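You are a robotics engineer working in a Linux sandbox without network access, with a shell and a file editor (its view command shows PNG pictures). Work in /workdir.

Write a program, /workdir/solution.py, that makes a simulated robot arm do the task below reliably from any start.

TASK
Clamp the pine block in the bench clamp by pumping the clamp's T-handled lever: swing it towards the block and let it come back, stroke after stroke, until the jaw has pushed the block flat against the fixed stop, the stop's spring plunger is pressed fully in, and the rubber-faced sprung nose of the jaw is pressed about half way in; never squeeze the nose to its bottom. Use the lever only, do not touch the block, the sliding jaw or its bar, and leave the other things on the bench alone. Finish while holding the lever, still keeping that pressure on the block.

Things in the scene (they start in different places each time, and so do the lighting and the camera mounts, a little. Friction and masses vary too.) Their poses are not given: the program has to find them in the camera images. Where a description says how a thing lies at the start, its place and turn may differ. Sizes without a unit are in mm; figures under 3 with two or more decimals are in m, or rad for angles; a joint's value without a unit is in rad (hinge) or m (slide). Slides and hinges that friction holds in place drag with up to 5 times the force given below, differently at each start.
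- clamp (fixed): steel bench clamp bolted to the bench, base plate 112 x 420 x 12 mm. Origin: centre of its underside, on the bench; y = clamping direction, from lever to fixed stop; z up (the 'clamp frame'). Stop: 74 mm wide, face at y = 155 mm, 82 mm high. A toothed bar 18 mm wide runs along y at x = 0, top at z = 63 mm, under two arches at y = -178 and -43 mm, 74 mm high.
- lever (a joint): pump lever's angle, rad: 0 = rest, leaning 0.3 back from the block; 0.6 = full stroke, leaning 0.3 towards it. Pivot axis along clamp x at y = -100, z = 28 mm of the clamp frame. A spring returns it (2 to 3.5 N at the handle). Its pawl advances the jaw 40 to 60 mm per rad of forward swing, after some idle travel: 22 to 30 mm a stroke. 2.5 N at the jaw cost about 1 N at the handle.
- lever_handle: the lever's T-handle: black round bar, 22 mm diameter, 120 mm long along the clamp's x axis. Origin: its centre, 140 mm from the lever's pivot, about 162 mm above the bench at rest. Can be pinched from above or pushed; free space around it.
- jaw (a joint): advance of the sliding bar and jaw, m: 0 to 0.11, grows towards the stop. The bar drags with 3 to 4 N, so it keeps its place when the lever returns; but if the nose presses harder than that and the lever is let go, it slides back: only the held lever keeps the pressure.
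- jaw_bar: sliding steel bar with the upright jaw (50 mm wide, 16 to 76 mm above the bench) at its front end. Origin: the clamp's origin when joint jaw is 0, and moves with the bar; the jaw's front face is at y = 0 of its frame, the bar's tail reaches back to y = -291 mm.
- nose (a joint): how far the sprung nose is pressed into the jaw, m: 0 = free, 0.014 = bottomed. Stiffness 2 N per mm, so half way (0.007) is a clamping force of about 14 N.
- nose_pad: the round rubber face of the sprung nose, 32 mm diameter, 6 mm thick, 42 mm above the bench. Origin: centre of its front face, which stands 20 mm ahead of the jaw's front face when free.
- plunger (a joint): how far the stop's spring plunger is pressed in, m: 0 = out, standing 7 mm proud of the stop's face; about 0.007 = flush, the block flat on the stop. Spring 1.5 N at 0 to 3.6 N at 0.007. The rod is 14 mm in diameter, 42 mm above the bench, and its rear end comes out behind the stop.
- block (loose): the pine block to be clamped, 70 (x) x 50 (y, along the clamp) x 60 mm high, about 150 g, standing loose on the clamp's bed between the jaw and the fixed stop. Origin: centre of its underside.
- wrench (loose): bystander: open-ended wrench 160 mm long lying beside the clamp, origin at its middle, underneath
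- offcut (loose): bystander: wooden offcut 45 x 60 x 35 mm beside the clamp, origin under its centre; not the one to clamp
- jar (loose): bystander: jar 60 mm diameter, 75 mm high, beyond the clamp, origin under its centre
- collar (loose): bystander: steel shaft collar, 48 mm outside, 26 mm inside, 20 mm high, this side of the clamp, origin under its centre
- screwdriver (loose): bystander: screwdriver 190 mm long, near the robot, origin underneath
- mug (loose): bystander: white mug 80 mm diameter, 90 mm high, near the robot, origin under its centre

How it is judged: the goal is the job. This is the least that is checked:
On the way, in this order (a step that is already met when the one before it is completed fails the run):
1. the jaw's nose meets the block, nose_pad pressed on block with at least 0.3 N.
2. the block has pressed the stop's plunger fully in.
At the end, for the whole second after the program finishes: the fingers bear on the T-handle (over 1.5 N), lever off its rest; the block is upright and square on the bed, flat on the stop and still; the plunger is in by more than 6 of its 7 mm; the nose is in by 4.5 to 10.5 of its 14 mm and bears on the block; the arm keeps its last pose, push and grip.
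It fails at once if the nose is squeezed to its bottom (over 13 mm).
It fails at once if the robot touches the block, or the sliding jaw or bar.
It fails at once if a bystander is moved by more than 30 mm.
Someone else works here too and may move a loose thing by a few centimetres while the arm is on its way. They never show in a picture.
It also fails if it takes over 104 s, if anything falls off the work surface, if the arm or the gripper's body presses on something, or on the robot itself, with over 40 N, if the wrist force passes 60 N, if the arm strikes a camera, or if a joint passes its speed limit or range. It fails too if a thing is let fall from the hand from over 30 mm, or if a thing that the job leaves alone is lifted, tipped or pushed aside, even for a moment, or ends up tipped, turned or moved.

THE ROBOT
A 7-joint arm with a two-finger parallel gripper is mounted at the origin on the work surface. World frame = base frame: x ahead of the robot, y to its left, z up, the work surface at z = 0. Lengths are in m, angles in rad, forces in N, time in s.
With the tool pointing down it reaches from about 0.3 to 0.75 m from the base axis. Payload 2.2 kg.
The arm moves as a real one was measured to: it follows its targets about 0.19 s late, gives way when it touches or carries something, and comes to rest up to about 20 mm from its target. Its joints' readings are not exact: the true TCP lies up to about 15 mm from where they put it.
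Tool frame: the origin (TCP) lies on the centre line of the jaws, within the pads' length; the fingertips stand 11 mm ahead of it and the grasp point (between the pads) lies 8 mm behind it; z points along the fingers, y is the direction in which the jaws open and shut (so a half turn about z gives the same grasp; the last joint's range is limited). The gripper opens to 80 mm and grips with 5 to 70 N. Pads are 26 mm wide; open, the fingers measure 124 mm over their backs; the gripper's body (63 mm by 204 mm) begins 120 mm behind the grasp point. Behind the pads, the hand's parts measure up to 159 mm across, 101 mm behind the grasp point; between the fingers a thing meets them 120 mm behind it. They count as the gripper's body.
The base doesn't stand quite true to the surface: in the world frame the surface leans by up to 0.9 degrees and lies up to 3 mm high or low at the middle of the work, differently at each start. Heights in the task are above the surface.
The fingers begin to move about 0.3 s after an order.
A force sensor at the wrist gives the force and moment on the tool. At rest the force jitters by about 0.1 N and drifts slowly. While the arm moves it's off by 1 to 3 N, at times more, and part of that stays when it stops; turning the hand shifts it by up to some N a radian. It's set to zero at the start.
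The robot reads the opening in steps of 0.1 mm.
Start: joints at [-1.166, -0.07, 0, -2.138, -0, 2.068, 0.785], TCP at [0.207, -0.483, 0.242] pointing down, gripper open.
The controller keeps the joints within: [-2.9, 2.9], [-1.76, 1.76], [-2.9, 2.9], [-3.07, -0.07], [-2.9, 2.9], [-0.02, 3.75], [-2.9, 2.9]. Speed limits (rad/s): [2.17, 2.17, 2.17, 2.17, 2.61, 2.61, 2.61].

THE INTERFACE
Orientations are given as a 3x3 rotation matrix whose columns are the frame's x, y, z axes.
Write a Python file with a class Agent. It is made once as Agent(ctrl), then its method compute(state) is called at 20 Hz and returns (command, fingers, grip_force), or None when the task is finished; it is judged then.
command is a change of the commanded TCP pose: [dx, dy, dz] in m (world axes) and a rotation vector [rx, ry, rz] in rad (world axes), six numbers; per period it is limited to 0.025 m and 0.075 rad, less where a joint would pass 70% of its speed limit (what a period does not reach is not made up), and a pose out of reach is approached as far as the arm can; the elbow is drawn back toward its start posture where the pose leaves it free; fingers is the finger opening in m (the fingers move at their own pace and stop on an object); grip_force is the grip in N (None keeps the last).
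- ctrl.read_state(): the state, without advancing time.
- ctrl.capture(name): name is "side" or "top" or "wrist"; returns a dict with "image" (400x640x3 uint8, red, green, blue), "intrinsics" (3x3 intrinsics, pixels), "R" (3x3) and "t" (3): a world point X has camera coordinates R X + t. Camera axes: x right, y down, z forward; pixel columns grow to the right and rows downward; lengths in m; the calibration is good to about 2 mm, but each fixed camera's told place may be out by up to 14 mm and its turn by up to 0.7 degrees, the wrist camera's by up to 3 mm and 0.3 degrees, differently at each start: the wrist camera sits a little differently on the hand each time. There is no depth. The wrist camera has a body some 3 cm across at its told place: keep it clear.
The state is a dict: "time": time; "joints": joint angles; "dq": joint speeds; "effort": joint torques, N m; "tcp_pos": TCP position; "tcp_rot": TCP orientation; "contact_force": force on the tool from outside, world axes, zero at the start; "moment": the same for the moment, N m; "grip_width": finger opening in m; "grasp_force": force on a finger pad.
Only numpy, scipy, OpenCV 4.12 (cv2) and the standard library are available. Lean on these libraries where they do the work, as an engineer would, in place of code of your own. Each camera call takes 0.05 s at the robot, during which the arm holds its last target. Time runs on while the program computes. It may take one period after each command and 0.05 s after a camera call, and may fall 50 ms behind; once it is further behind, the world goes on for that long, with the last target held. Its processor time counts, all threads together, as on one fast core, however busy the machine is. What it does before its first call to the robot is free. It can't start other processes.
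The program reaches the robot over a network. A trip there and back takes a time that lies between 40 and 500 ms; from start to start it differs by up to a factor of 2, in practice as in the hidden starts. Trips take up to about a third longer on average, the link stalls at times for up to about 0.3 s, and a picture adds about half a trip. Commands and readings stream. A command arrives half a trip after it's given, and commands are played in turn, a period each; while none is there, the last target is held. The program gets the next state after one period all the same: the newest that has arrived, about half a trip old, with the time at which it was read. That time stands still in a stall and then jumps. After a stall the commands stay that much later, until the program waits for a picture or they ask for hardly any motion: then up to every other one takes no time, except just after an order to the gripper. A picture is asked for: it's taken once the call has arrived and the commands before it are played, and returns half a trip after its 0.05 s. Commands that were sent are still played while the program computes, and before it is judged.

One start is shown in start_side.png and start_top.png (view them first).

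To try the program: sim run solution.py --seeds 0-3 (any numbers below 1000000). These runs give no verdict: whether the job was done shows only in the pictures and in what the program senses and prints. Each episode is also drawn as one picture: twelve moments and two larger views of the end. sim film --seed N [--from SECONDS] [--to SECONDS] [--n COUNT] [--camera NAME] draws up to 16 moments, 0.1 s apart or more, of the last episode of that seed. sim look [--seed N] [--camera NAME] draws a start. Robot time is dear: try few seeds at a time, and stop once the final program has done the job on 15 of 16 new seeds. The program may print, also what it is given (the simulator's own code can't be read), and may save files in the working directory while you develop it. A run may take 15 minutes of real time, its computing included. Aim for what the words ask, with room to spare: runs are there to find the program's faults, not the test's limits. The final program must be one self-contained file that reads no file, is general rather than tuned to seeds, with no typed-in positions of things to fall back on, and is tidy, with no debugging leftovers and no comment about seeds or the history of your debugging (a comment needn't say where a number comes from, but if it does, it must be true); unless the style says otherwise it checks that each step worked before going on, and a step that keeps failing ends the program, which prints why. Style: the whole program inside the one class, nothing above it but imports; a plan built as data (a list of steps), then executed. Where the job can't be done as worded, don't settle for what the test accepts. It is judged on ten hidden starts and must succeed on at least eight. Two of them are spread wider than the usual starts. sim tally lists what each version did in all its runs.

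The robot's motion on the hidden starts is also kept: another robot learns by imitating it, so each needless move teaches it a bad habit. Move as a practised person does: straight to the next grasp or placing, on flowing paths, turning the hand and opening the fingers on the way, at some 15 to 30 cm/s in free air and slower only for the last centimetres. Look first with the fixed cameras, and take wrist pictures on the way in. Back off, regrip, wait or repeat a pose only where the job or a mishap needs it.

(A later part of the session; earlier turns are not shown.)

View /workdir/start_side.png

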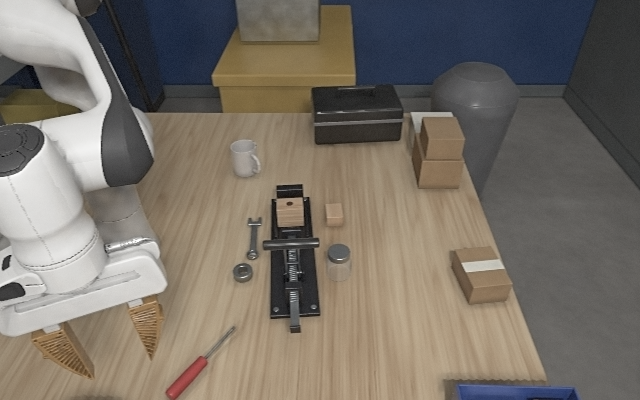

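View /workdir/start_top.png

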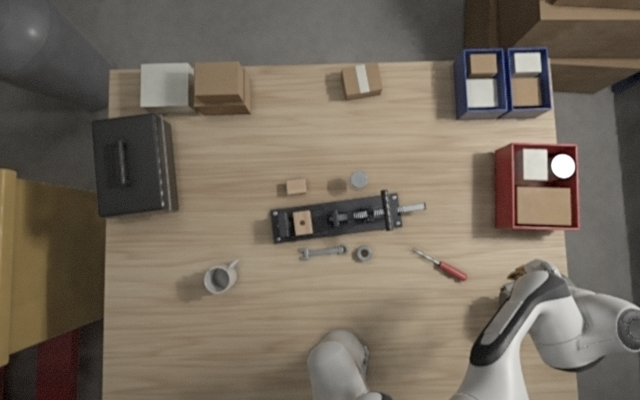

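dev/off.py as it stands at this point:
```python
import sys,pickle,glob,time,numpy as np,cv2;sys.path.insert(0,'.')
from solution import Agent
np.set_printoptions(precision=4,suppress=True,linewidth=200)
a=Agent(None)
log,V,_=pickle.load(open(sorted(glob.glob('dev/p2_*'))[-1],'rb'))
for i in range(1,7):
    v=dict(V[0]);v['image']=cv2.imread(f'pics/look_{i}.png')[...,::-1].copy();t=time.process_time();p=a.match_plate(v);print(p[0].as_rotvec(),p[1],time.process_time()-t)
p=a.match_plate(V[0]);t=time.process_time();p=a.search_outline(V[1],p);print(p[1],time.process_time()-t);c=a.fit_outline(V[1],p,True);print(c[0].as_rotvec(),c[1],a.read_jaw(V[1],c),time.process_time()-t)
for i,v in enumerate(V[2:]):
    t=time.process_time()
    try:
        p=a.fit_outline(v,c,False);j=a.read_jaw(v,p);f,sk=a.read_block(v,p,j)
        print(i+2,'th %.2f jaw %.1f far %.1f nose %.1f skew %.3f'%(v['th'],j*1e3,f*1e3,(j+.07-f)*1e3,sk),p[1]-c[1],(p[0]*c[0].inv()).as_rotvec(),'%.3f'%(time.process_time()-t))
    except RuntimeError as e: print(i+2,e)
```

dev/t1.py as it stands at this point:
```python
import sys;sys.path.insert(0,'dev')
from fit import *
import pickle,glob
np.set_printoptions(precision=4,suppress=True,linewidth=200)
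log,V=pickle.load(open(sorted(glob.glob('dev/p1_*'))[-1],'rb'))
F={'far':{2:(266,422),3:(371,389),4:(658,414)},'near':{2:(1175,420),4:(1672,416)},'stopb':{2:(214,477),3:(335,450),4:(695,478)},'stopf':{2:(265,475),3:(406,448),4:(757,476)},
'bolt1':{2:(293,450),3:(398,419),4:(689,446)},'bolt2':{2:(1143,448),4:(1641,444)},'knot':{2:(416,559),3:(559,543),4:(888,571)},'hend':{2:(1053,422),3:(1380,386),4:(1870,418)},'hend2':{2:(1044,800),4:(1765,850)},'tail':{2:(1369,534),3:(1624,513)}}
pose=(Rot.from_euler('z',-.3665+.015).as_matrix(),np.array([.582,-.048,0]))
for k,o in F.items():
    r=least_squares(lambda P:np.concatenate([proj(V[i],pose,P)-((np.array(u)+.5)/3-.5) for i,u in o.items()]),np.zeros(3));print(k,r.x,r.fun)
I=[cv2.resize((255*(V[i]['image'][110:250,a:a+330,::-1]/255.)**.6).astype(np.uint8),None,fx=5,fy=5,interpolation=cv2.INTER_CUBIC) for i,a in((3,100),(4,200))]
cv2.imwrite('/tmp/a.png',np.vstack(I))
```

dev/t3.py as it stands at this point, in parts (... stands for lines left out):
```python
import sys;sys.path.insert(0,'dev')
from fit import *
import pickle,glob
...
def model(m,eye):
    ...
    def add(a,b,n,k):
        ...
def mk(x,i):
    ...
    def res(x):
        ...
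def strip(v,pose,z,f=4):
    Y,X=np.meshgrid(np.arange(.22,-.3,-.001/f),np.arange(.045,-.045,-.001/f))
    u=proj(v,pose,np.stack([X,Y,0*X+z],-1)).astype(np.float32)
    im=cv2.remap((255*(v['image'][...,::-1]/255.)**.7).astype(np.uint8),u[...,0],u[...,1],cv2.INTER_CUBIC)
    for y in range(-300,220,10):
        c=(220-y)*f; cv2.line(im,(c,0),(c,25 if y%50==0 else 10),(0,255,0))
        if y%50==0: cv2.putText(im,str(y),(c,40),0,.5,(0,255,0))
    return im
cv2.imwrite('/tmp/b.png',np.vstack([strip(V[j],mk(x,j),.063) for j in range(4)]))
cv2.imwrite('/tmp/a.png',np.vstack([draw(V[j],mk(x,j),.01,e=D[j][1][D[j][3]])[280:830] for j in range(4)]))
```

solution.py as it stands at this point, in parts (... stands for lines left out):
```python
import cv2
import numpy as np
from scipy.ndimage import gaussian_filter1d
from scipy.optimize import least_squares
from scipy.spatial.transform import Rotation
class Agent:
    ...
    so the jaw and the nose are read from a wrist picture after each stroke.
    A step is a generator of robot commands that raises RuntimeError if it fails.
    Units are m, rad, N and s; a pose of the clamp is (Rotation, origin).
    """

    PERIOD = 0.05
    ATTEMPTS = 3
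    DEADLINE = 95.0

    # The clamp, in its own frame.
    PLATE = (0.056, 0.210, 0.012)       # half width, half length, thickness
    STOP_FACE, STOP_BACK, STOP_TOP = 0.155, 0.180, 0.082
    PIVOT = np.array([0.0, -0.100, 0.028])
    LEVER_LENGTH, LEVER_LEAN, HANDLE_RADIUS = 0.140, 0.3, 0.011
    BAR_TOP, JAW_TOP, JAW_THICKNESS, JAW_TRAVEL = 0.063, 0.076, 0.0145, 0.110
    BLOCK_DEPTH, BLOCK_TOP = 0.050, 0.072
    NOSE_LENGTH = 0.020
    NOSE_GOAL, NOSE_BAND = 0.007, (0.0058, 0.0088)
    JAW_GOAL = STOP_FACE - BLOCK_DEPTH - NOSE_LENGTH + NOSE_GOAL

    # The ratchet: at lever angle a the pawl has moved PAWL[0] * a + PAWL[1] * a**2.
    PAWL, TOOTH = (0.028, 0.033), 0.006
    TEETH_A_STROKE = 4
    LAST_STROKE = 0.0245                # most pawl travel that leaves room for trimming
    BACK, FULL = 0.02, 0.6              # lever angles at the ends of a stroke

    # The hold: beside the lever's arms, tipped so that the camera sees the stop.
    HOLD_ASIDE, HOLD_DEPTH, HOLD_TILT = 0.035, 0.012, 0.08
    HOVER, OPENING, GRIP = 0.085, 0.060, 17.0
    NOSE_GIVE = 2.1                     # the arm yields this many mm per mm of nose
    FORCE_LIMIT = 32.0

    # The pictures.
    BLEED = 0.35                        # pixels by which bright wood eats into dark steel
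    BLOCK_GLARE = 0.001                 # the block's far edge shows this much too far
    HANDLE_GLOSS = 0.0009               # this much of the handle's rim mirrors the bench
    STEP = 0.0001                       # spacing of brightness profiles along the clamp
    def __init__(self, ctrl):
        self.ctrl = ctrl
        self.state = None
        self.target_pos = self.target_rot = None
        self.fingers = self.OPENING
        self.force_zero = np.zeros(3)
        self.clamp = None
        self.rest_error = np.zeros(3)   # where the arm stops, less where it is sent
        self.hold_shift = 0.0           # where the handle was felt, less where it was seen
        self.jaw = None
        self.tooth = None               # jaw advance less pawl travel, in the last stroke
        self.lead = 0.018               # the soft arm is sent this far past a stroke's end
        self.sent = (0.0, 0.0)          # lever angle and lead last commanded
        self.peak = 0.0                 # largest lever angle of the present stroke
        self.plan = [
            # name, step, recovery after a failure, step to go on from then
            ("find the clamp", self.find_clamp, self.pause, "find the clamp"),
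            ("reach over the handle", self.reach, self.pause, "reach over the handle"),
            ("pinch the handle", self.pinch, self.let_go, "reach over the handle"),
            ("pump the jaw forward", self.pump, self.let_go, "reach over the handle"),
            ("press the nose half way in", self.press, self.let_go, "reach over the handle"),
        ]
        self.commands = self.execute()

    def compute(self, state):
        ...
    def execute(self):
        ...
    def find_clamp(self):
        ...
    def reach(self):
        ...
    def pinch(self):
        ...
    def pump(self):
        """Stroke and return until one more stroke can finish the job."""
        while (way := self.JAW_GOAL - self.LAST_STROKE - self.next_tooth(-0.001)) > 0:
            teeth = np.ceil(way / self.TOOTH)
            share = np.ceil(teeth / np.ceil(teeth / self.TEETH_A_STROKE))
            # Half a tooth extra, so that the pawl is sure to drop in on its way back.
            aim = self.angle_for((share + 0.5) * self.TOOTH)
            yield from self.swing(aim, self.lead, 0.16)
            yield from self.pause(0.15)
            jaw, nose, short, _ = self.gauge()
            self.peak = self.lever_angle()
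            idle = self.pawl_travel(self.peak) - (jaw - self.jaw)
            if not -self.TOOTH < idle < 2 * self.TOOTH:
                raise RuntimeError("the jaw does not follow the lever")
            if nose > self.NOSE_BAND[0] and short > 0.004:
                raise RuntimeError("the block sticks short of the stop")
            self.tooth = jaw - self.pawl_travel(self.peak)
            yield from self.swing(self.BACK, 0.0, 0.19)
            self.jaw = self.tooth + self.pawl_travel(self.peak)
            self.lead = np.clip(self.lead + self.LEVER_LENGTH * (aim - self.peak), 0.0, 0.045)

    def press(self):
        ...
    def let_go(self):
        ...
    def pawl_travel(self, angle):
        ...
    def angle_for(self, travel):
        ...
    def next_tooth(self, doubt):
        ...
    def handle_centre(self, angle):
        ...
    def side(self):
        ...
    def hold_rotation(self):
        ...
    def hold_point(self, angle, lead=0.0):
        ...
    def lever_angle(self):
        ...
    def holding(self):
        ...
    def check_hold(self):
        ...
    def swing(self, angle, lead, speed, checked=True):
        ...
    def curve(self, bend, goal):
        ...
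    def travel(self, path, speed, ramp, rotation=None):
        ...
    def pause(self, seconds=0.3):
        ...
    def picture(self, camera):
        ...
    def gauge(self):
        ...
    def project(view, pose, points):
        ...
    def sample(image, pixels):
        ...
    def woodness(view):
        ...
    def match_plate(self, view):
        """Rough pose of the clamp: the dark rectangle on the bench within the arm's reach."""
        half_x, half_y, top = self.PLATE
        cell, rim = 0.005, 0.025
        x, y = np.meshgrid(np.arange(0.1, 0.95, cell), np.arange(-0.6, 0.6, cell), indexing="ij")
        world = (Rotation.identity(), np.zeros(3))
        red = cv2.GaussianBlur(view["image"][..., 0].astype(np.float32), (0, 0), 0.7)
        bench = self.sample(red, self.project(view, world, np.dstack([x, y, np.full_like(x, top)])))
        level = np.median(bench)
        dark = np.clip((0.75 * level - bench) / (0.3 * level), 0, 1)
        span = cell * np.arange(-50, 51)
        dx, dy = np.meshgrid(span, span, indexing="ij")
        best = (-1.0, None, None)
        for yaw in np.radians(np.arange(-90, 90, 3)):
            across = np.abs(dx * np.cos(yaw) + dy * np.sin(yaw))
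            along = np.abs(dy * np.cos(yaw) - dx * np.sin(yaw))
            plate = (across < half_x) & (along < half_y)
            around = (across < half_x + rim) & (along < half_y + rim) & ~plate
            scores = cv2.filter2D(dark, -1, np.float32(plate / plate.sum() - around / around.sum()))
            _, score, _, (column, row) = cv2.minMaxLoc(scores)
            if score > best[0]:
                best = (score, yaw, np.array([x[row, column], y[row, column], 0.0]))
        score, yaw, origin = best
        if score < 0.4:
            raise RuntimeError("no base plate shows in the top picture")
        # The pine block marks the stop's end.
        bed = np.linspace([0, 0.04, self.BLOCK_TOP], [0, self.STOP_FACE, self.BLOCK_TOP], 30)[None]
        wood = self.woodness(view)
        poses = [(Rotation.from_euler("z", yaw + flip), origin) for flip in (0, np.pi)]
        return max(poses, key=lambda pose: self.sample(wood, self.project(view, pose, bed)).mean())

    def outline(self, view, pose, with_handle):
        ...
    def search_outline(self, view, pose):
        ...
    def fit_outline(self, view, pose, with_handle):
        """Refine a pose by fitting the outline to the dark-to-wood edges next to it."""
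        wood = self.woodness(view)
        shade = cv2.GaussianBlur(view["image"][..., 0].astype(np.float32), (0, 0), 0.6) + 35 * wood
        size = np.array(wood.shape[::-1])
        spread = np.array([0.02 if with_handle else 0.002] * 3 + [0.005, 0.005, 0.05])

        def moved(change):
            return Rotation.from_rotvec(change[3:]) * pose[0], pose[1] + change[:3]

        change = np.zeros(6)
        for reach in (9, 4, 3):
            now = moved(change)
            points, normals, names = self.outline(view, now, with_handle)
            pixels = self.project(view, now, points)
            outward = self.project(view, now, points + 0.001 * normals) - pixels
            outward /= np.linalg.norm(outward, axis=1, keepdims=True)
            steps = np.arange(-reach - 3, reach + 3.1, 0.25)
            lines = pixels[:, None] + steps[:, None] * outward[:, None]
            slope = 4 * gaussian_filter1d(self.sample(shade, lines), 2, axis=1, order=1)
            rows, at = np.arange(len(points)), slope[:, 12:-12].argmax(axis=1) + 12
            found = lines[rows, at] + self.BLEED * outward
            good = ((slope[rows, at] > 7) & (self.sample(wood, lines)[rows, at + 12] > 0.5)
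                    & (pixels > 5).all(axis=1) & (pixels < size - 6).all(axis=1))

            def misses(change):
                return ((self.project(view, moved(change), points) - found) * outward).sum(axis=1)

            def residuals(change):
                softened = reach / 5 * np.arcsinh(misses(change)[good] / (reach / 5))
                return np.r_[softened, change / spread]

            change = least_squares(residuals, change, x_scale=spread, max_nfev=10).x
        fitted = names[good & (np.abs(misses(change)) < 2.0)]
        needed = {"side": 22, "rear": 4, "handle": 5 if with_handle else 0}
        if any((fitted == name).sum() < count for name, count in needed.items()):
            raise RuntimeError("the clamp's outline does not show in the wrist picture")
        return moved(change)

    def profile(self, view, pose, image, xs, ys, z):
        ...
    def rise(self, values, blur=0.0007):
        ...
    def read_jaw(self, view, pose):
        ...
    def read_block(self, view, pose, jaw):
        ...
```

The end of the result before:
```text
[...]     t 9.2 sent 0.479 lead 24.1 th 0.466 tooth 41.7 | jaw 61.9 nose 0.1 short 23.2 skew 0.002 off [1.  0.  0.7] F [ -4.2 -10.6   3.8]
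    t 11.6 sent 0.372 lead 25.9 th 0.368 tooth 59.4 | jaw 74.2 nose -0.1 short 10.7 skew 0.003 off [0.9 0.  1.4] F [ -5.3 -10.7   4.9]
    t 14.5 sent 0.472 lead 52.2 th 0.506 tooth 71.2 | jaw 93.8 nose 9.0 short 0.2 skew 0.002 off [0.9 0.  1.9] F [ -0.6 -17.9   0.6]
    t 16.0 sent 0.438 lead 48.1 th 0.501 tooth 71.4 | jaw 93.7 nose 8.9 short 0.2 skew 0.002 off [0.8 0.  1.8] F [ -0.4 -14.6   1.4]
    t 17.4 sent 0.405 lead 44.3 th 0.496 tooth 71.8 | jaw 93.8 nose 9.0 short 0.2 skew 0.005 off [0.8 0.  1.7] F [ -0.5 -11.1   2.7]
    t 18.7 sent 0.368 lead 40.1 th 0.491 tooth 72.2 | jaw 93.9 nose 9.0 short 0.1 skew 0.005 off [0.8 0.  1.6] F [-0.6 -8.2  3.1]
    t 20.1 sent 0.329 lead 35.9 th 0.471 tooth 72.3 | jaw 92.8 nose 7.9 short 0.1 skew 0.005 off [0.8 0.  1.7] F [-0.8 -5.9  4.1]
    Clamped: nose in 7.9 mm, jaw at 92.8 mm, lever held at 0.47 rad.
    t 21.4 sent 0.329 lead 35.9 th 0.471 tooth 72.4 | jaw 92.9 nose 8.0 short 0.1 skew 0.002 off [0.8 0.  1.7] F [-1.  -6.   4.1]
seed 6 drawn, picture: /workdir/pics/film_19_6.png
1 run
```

```bash
cd /workdir; python - <<'E'
s=open('solution.py').read()
def rep(a,b):
    global s
    assert s.count(a)==1,a
    s=s.replace(a,b)
rep("""            teeth = np.ceil(way / self.TOOTH)
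            share = np.ceil(teeth / np.ceil(teeth / self.TEETH_A_STROKE))
""","""            teeth = min(np.ceil(way / self.TOOTH), self.TEETH_A_STROKE)
""")
rep("(share + 0.5)","(teeth + 0.5)")
rep("(0.0058, 0.0088)","(0.0058, 0.0093)")
rep("NOSE_GIVE = 2.1 ","NOSE_GIVE = 1.9 ")
rep("self.lead = 0.018 ","self.lead = 0.021 ")
open('solution.py','w').write(s)
E
md5sum solution.py; sim run solution.py --seeds 200-203
```

```text
ec2e808ff3b440d7d77a9580fbe4e5c7  solution.py
seed 200: ran (14.72 s, 0.25 s of it while the program computed)
  peaks (forces smoothed over 0.04 s; joint_speed as a share of its limit): {'wrist_N': 12.81, 'joint_speed': 0.24}
  printed:
    Clamped: nose in 7.8 mm, jaw at 92.4 mm, lever held at 0.47 rad.
seed 201: ran (16.99 s, 0.23 s of it while the program computed)
  peaks (forces smoothed over 0.04 s; joint_speed as a share of its limit): {'wrist_N': 14.63, 'joint_speed': 0.21}
  printed:
    Clamped: nose in 7.3 mm, jaw at 91.7 mm, lever held at 0.46 rad.
seed 202: ran (16.09 s, 0.24 s of it while the program computed)
  peaks (forces smoothed over 0.04 s; joint_speed as a share of its limit): {'wrist_N': 13.15, 'joint_speed': 0.22}
  printed:
    Clamped: nose in 7.8 mm, jaw at 92.7 mm, lever held at 0.48 rad.
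seed 203: ran (14.01 s, 0.24 s of it while the program computed)
  peaks (forces smoothed over 0.04 s; joint_speed as a share of its limit): {'wrist_N': 16.24, 'joint_speed': 0.23}
  printed:
    Clamped: nose in 8.1 mm, jaw at 92.6 mm, lever held at 0.49 rad.
seed 200 drawn, picture: /workdir/pics/film_23_200.png
seed 201 drawn, picture: /workdir/pics/film_23_201.png
seed 202 drawn, picture: /workdir/pics/film_23_202.png
seed 203 drawn, picture: /workdir/pics/film_23_203.png
4 run
```

```bash
cd /workdir; sim run solution.py --seeds 204-207
```

```text
seed 204: ran (14.39 s, 0.26 s of it while the program computed)
  peaks (forces smoothed over 0.04 s; joint_speed as a share of its limit): {'wrist_N': 16.21, 'joint_speed': 0.21}
  printed:
    Clamped: nose in 7.6 mm, jaw at 92.4 mm, lever held at 0.48 rad.
seed 205: ran (13.56 s, 0.25 s of it while the program computed)
  peaks (forces smoothed over 0.04 s; joint_speed as a share of its limit): {'wrist_N': 13.44, 'joint_speed': 0.2}
  printed:
    Clamped: nose in 7.1 mm, jaw at 91.9 mm, lever held at 0.46 rad.
seed 206: ran (17.18 s, 0.26 s of it while the program computed)
  peaks (forces smoothed over 0.04 s; joint_speed as a share of its limit): {'wrist_N': 14.04, 'joint_speed': 0.2}
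  printed:
    Clamped: nose in 6.8 mm, jaw at 91.9 mm, lever held at 0.46 rad.
seed 207: ran (14.36 s, 0.26 s of it while the program computed)
  peaks (forces smoothed over 0.04 s; joint_speed as a share of its limit): {'wrist_N': 15.54, 'joint_speed': 0.21}
  printed:
    Clamped: nose in 7.0 mm, jaw at 91.8 mm, lever held at 0.47 rad.
seed 204 drawn, picture: /workdir/pics/film_27_204.png
seed 205 drawn, picture: /workdir/pics/film_27_205.png
seed 206 drawn, picture: /workdir/pics/film_27_206.png
seed 207 drawn, picture: /workdir/pics/film_27_207.png
4 run
```

```bash
cd /workdir; sim run solution.py --seeds 208-211
```

```text
seed 208: ran (13.74 s, 0.25 s of it while the program computed)
  peaks (forces smoothed over 0.04 s; joint_speed as a share of its limit): {'wrist_N': 15.03, 'joint_speed': 0.22}
  printed:
    Clamped: nose in 7.2 mm, jaw at 91.7 mm, lever held at 0.47 rad.
seed 209: ran (13.58 s, 0.26 s of it while the program computed)
  peaks (forces smoothed over 0.04 s; joint_speed as a share of its limit): {'wrist_N': 17.35, 'joint_speed': 0.22}
  printed:
    Clamped: nose in 8.1 mm, jaw at 93.1 mm, lever held at 0.50 rad.
seed 210: ran (16.52 s, 0.24 s of it while the program computed)
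  peaks (forces smoothed over 0.04 s; joint_speed as a share of its limit): {'wrist_N': 14.66, 'joint_speed': 0.24}
  printed:
    Clamped: nose in 6.9 mm, jaw at 91.8 mm, lever held at 0.47 rad.
seed 211: ran (13.71 s, 0.24 s of it while the program computed)
  peaks (forces smoothed over 0.04 s; joint_speed as a share of its limit): {'wrist_N': 14.81, 'joint_speed': 0.17}
  printed:
    Clamped: nose in 7.1 mm, jaw at 91.9 mm, lever held at 0.37 rad.
seed 208 drawn, picture: /workdir/pics/film_31_208.png
seed 209 drawn, picture: /workdir/pics/film_31_209.png
seed 210 drawn, picture: /workdir/pics/film_31_210.png
seed 211 drawn, picture: /workdir/pics/film_31_211.png
4 run
```

```bash
cd /workdir; sim run solution.py --seeds 212-215; python - <<'E'
import cv2,glob,numpy as np
W=[];T=[]
for s in range(200,216):
    im=cv2.imread(glob.glob(f'pics/film_*_{s}.png')[0]);w=im[745:965,:520].copy();cv2.putText(w,str(s),(440,30),0,.8,(0,0,255),2);W.append(w)
    T.append(np.hstack([im[40:225,60:300],im[490:675,960:1200]]))
cv2.imwrite('/tmp/a.png',np.vstack([np.hstack(W[i:i+4]) for i in range(0,16,4)]))
cv2.imwrite('/tmp/b.png',np.vstack([np.hstack(T[i:i+4]) for i in range(0,16,4)]))
E
sim tally; md5sum solution.py
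```

View /tmp/a.png

View /tmp/b.png

```text
seed 212: ran (13.92 s, 0.27 s of it while the program computed)
  peaks (forces smoothed over 0.04 s; joint_speed as a share of its limit): {'wrist_N': 12.84, 'joint_speed': 0.17}
  printed:
    Clamped: nose in 7.3 mm, jaw at 92.3 mm, lever held at 0.47 rad.
seed 213: ran (7.98 s, 0.47 s of it while the program computed)
  peaks (forces smoothed over 0.04 s; joint_speed as a share of its limit): {'wrist_N': 3.3, 'joint_speed': 0.6}
  printed:
    Could not reach over the handle: the clamp's outline does not show in the wrist picture. Trying again.
    Could not reach over the handle: the clamp's outline does not show in the wrist picture. Trying again.
    Giving up: could not reach over the handle: the clamp's outline does not show in the wrist picture.
seed 214: ran (13.47 s, 0.25 s of it while the program computed)
  peaks (forces smoothed over 0.04 s; joint_speed as a share of its limit): {'wrist_N': 14.34, 'joint_speed': 0.18}
  printed:
    Clamped: nose in 8.0 mm, jaw at 92.8 mm, lever held at 0.38 rad.
seed 215: ran (13.36 s, 0.26 s of it while the program computed)
  peaks (forces smoothed over 0.04 s; joint_speed as a share of its limit): {'wrist_N': 14.47, 'joint_speed': 0.19}
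  printed:
    Clamped: nose in 7.2 mm, jaw at 92.2 mm, lever held at 0.38 rad.
seed 212 drawn, picture: /workdir/pics/film_35_212.png
seed 213 drawn, picture: /workdir/pics/film_35_213.png
seed 214 drawn, picture: /workdir/pics/film_35_214.png
seed 215 drawn, picture: /workdir/pics/film_35_215.png
4 run
version 1, dev/probe0.py: 2 runs, on seeds 0-1; peak wrist force 0 N, highest fall 0 mm, largest shift of a thing to be left alone 0 mm
version 2, dev/probe1.py: 1 runs, on seeds 0; peak wrist force 1 N, highest fall 0 mm, largest shift of a thing to be left alone 0 mm
version 3, dev/probe2.py: 1 runs, on seeds 0; peak wrist force 4 N, highest fall 0 mm, largest shift of a thing to be left alone 0 mm
version 4, dev/probe2.py: 1 runs, on seeds 0; peak wrist force 18 N, highest fall 0 mm, largest shift of a thing to be left alone 0 mm
version 5, dev/logged.py: 3 runs, on seeds 1-3; peak wrist force 32 N, highest fall 0 mm, largest shift of a thing to be left alone 0 mm
version 6, dev/logged.py: 4 runs, on seeds 1-4; peak wrist force 17 N, highest fall 0 mm, largest shift of a thing to be left alone 0 mm
version 7, solution.py: 4 runs, on seeds 100-103; peak wrist force 16 N, highest fall 0 mm, largest shift of a thing to be left alone 0 mm
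version 8, dev/logged.py: 1 runs, on seeds 100; peak wrist force 16 N, highest fall 0 mm, largest shift of a thing to be left alone 0 mm
version 9, dev/forced.py: 1 runs, on seeds 5; peak wrist force 15 N, highest fall 0 mm, largest shift of a thing to be left alone 0 mm
version 10, dev/forced.py: 1 runs, on seeds 6; peak wrist force 17 N, highest fall 0 mm, largest shift of a thing to be left alone 0 mm
version 11, solution.py as it stands: 16 runs, on seeds 200-215; peak wrist force 17 N, highest fall 0 mm, largest shift of a thing to be left alone 0 mm
ec2e808ff3b440d7d77a9580fbe4e5c7  solution.py
```

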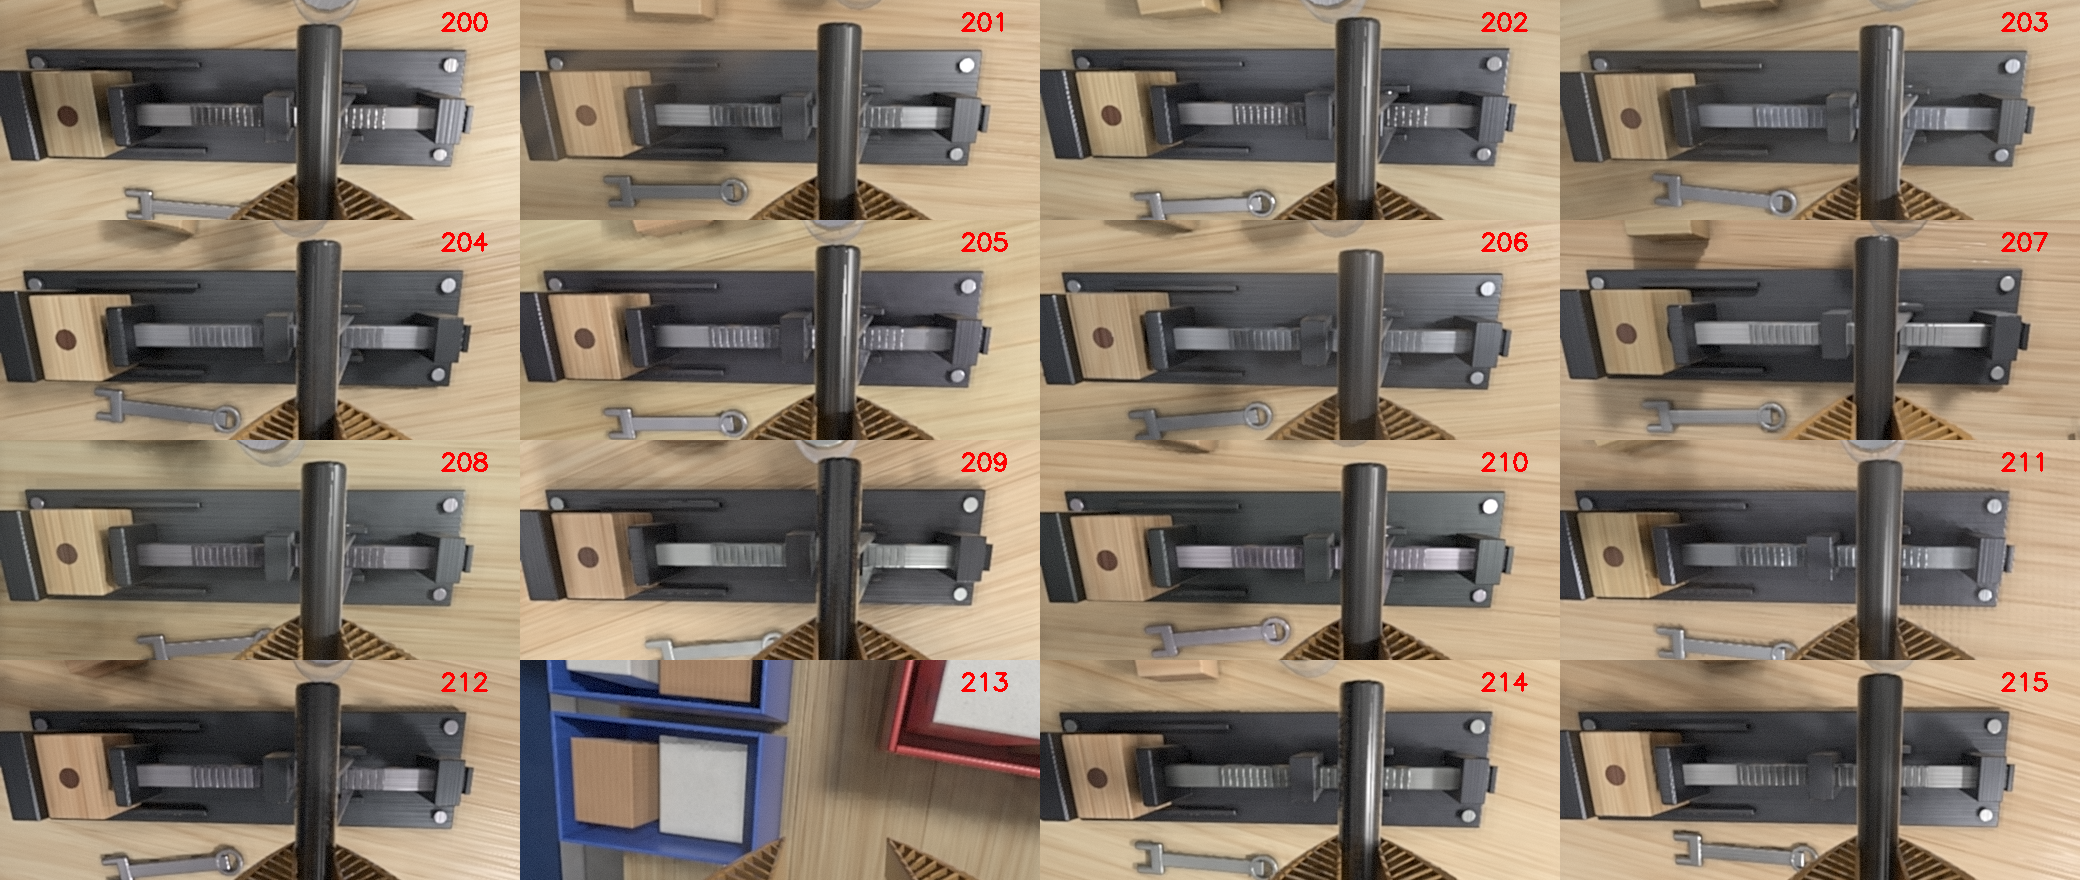

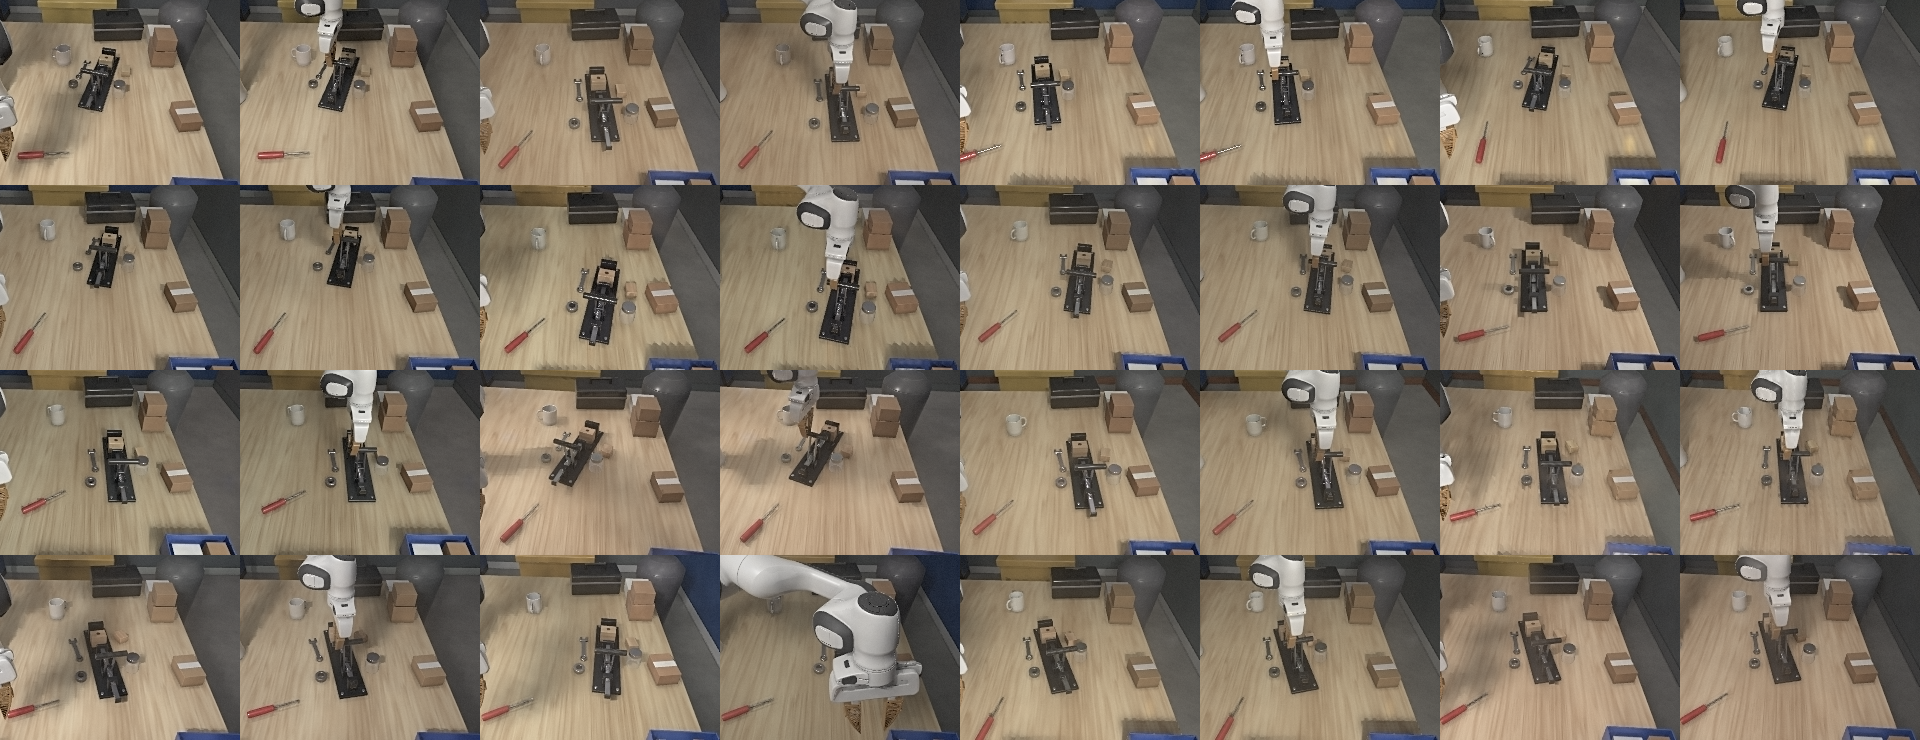

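```bash
cd /workdir; mkdir -p dev/tops; for s in 213 200 201 205 207 209 212 $(seq 300 339); do p=$(sim look --seed $s --camera top | awk '{print $2}'); mv $p dev/tops/$s.png; done; ls dev/tops | wc -l
cat > dev/t14.py <<'E'
import sys,pickle,glob,numpy as np,cv2
src=open('solution.py').read().replace("            if score > best[0]:\n                best = (score, yaw","            self.S=np.maximum(getattr(self,'S',-1),scores);self.xy=(x,y);self.dark=dark\n            if score > best[0]:\n                best = (score, yaw")
exec(src)
V0=pickle.load(open(sorted(glob.glob('dev/p0_*'))[0],'rb'))['top'];T=[]
for f in sorted(glob.glob('dev/tops/*')):
    a=Agent(None);v=dict(V0,image=cv2.imread(f)[...,::-1].copy());p=a.match_plate(v);x,y=a.xy
    o=np.where(np.hypot(x-p[1][0],y-p[1][1])>.25,a.S,-1);k=o.argmax()
    print(f[9:12],p[1][:2].round(3),round(p[0].as_rotvec(degrees=True)[2]),'%.2f'%a.S.max(),'next %.2f'%o.max(),x.flat[k].round(2),y.flat[k].round(2))
    im=v['image'][...,::-1].copy();q=a.project(v,p,np.array([[-.056,-.21,.012],[.056,-.21,.012],[.056,.21,.012],[0,.26,.012],[-.056,.21,.012]]))
    cv2.polylines(im,[q.astype(np.int32)],True,(0,255,0));T.append(im[70:260,200:480])
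    if '213' in f: cv2.imwrite('/tmp/a.png',np.hstack([im,cv2.resize(cv2.cvtColor((a.dark[::-1,::-1]*255).astype(np.uint8),8),(565,400))]))
T+=[0*T[0]]*(-len(T)%7);cv2.imwrite('/tmp/b.png',np.vstack([np.hstack(T[i:i+7]) for i in range(0,len(T),7)]))
E
python dev/t14.py
```

View /tmp/a.png

```text
47
200 [0.53 0.16] -15 0.78 next 0.71 0.95 -0.6
201 [ 0.625 -0.03 ] 6 0.69 next 0.51 0.64 0.59
205 [ 0.64 -0.1 ] -9 0.73 next 0.50 0.62 0.58
207 [0.48  0.005] 3 0.66 next 0.40 0.6 0.56
209 [0.495 0.115] -18 0.75 next 0.46 0.58 0.6
212 [ 0.54  -0.035] 12 0.70 next 0.48 0.63 0.57
213 [ 0.625 -0.025] -6 0.59 next 0.42 0.59 0.6
300 [0.45 0.05] -12 0.60 next 0.48 0.91 -0.6
301 [0.455 0.11 ] 18 0.78 next 0.56 0.6 0.6
302 [0.49 0.16] 3 0.75 next 0.56 0.95 -0.6
303 [0.54 0.14] -9 0.69 next 0.51 0.94 -0.43
304 [0.605 0.055] 6 0.67 next 0.52 0.93 -0.6
305 [0.59 0.13] 3 0.74 next 0.70 0.94 -0.6
306 [ 0.565 -0.035] 15 0.69 next 0.45 0.63 0.6
307 [0.505 0.09 ] 18 0.75 next 0.53 0.6 0.6
308 [0.625 0.075] 0 0.76 next 0.69 0.95 -0.6
309 [ 0.605 -0.08 ] 3 0.75 next 0.67 0.95 -0.6
310 [0.56  0.115] 6 0.72 next 0.59 0.66 0.6
311 [0.605 0.15 ] 9 0.66 next 0.56 0.95 -0.6
312 [0.49  0.105] -21 0.68 next 0.46 0.95 -0.6
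313 [ 0.615 -0.055] -6 0.65 next 0.52 0.95 -0.45
314 [ 0.53 -0.06] 3 0.72 next 0.44 0.61 0.56
315 [0.485 0.175] 9 0.76 next 0.64 0.93 -0.6
316 [ 0.615 -0.02 ] 0 0.78 next 0.51 0.81 0.48
317 [ 0.56 -0.01] 12 0.64 next 0.49 0.89 -0.6
318 [0.59  0.095] -15 0.65 next 0.46 0.92 -0.6
319 [0.635 0.18 ] -9 0.76 next 0.51 0.65 0.59
320 [0.5   0.055] 6 0.79 next 0.46 0.61 0.56
321 [0.505 0.03 ] 9 0.75 next 0.47 0.81 0.49
322 [ 0.65  -0.075] -9 0.63 next 0.45 0.66 0.57
323 [0.425 0.065] 9 0.74 next 0.51 0.93 -0.42
324 [0.49  0.085] -9 0.73 next 0.63 0.94 -0.6
325 [0.66  0.065] 6 0.67 next 0.45 0.65 0.57
326 [ 0.435 -0.005] 15 0.77 next 0.49 0.64 0.58
327 [0.535 0.1  ] -12 0.71 next 0.51 0.94 -0.6
328 [0.66  0.035] 6 0.74 next 0.50 0.94 -0.43
329 [ 0.525 -0.08 ] 21 0.64 next 0.58 0.95 -0.6
330 [0.605 0.105] -9 0.71 next 0.54 0.6 0.6
331 [ 0.475 -0.085] -6 0.66 next 0.45 0.77 -0.58
332 [0.615 0.17 ] 6 0.68 next 0.64 0.95 -0.6
333 [0.665 0.025] 12 0.66 next 0.47 0.61 0.6
334 [0.545 0.095] -6 0.63 next 0.62 0.93 -0.6
335 [ 0.51 -0.05] -6 0.75 next 0.50 0.65 0.59
336 [0.61  0.065] -18 0.74 next 0.46 0.66 0.57
337 [ 0.595 -0.01 ] 18 0.67 next 0.44 0.95 -0.6
338 [0.58  0.155] 3 0.74 next 0.44 0.77 0.5
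339 [0.585 0.035] 15 0.69 next 0.57 0.94 -0.6
```

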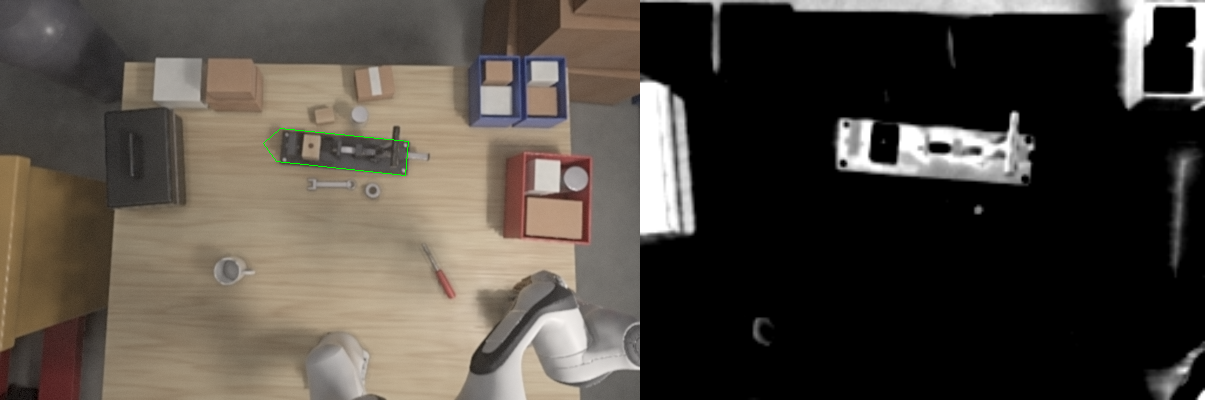

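```bash
cd /workdir; python - <<'E'
s=open('solution.py').read()
def rep(a,b):
    global s
    assert s.count(a)==1,a
    s=s.replace(a,b)
rep("""        x, y = np.meshgrid(np.arange(0.1, 0.95, cell), np.arange(-0.6, 0.6, cell), indexing="ij")
""","""        x, y = np.meshgrid(np.arange(0.0, 1.0, cell), np.arange(-0.7, 0.7, cell), indexing="ij")
        reachable = np.uint8((np.hypot(x, y) > self.REACH[0]) & (np.hypot(x, y) < self.REACH[1]))
""")
rep("""        bench = self.sample(red, self.project(view, world, np.dstack([x, y, np.full_like(x, top)])))
        level = np.median(bench)
        dark = np.clip((0.75 * level - bench) / (0.3 * level), 0, 1)
""","""        wood = self.woodness(view)
        pixels = self.project(view, world, np.dstack([x, y, np.full_like(x, top)]))
        bench = self.sample(red, pixels)
        dark = np.clip((0.85 - bench / np.median(bench)) / 0.3, 0, 1)
        steel = (dark + 1 - self.sample(wood, pixels)) / 2
""")
rep("""            scores = cv2.filter2D(dark, -1, np.float32(plate / plate.sum() - around / around.sum()))
            _, score, _, (column, row) = cv2.minMaxLoc(scores)
""","""            kernel = np.float32(plate / plate.sum() - around / around.sum())
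            scores = cv2.filter2D(steel, -1, kernel, borderType=cv2.BORDER_CONSTANT)
            _, score, _, (column, row) = cv2.minMaxLoc(scores, reachable)
""")
rep("""        wood = self.woodness(view)
        poses =""","        poses =")
rep("    DEADLINE = 95.0\n","    DEADLINE = 95.0\n    REACH = (0.30, 0.80)                # distances from the base at which the clamp is sought\n")
rep("the dark rectangle on the bench within","the dark grey rectangle on the bench within")
open('solution.py','w').write(s)
s=open('dev/t14.py').read().replace("-1),scores)","-1),scores*reachable)").replace("self.dark=dark","self.dark=steel")
s=s.replace("a=Agent(None);v=dict(V0,image=cv2.imread(f)[...,::-1].copy());p=","a=Agent(None);Q=Rotation.from_rotvec(np.random.uniform(-.025,.025,3)).as_matrix();v=dict(V0,R=Q@V0['R'],t=Q@V0['t']+np.random.uniform(-.02,.02,3),image=cv2.imread(f)[...,::-1].copy());p=")
open('dev/t14.py','w').write(s)
E
python dev/t14.py | awk '{printf "%s | ", $0; if(NR%2==0)print ""}'; python dev/off.py | head -2;awk 'length>100' solution.py
```

View /tmp/b.png

```text
200 [0.54  0.155] -15 0.67 next 0.39 0.14 -0.54 | 201 [ 0.605 -0.025] 3 0.64 next 0.31 0.48 0.64 | 
205 [ 0.655 -0.085] -12 0.69 next 0.33 0.12 -0.57 | 207 [0.49 0.  ] 3 0.62 next 0.32 0.2 -0.64 | 
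209 [0.46 0.13] -18 0.51 next 0.34 0.48 0.64 | 212 [ 0.55 -0.06] 12 0.49 next 0.29 0.16 -0.63 | 
213 [ 0.65 -0.06] -6 0.61 next 0.27 0.14 -0.61 | 300 [0.475 0.055] -9 0.52 next 0.31 0.12 -0.54 | 
301 [0.43 0.1 ] 18 0.68 next 0.35 0.48 0.64 | 302 [0.47  0.165] 3 0.66 next 0.30 0.48 0.64 | 
303 [0.525 0.135] -9 0.56 next 0.35 0.48 0.64 | 304 [0.635 0.09 ] 6 0.54 next 0.32 0.13 -0.56 | 
305 [0.6   0.155] 3 0.69 next 0.36 0.14 -0.54 | 306 [0.565 0.015] 15 0.58 next 0.33 0.14 -0.55 | 
307 [0.47  0.105] 18 0.55 next 0.34 0.48 0.64 | 308 [0.62  0.065] 0 0.70 next 0.26 0.12 -0.6 | 
309 [ 0.595 -0.065] 3 0.71 next 0.28 0.12 -0.54 | 310 [0.545 0.12 ] 6 0.62 next 0.29 0.18 -0.64 | 
311 [0.59  0.165] 6 0.62 next 0.27 0.54 0.5 | 312 [0.485 0.11 ] -21 0.59 next 0.28 0.12 -0.57 | 
313 [ 0.62  -0.065] -3 0.69 next 0.33 0.16 -0.61 | 314 [ 0.54  -0.035] 3 0.55 next 0.36 0.14 -0.56 | 
315 [0.5  0.19] 9 0.57 next 0.31 0.14 -0.56 | 316 [ 0.575 -0.07 ] 0 0.65 next 0.28 0.61 0.52 | 
317 [ 0.56  -0.025] 12 0.53 next 0.27 0.48 0.64 | 318 [0.61 0.1 ] -15 0.52 next 0.32 0.16 -0.58 | 
319 [0.65 0.18] -9 0.70 next 0.39 0.13 -0.57 | 320 [0.48  0.075] 6 0.66 next 0.27 0.48 0.64 | 
321 [ 0.5  -0.02] 9 0.68 next 0.28 0.62 0.51 | 322 [ 0.62  -0.095] -9 0.52 next 0.27 0.58 0.55 | 
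323 [0.415 0.065] 9 0.71 next 0.28 0.57 0.56 | 324 [0.52 0.09] -9 0.67 next 0.38 0.15 -0.52 | 
325 [0.63 0.03] 6 0.60 next 0.29 0.48 0.64 | 326 [ 0.455 -0.02 ] 15 0.68 next 0.27 0.08 -0.58 | 
327 [0.525 0.085] -12 0.65 next 0.30 0.58 0.55 | 328 [0.675 0.025] 6 0.68 next 0.31 0.14 -0.57 | 
329 [ 0.53 -0.12] 21 0.55 next 0.25 0.18 -0.64 | 330 [0.61 0.1 ] -9 0.65 next 0.30 0.48 0.64 | 
331 [ 0.47 -0.11] -9 0.58 next 0.27 0.48 0.64 | 332 [0.65  0.155] 6 0.57 next 0.26 0.13 -0.58 | 
333 [0.64 0.  ] 12 0.56 next 0.29 0.57 0.56 | 334 [0.52  0.085] -6 0.58 next 0.25 0.48 0.64 | 
335 [ 0.5  -0.01] -6 0.69 next 0.31 0.14 -0.55 | 336 [0.59  0.075] -21 0.70 next 0.27 0.12 -0.6 | 
337 [ 0.615 -0.035] 18 0.55 next 0.31 0.16 -0.58 | 338 [0.57 0.15] 3 0.60 next 0.27 0.52 0.49 | 
339 [0.605 0.06 ] 15 0.60 next 0.28 0.19 -0.64 | [ 0.      0.     -0.3665] [ 0.585 -0.035  0.   ] 0.14992465
[0.     0.     0.3142] [0.54 0.02 0.  ] 0.15089138999999996
```

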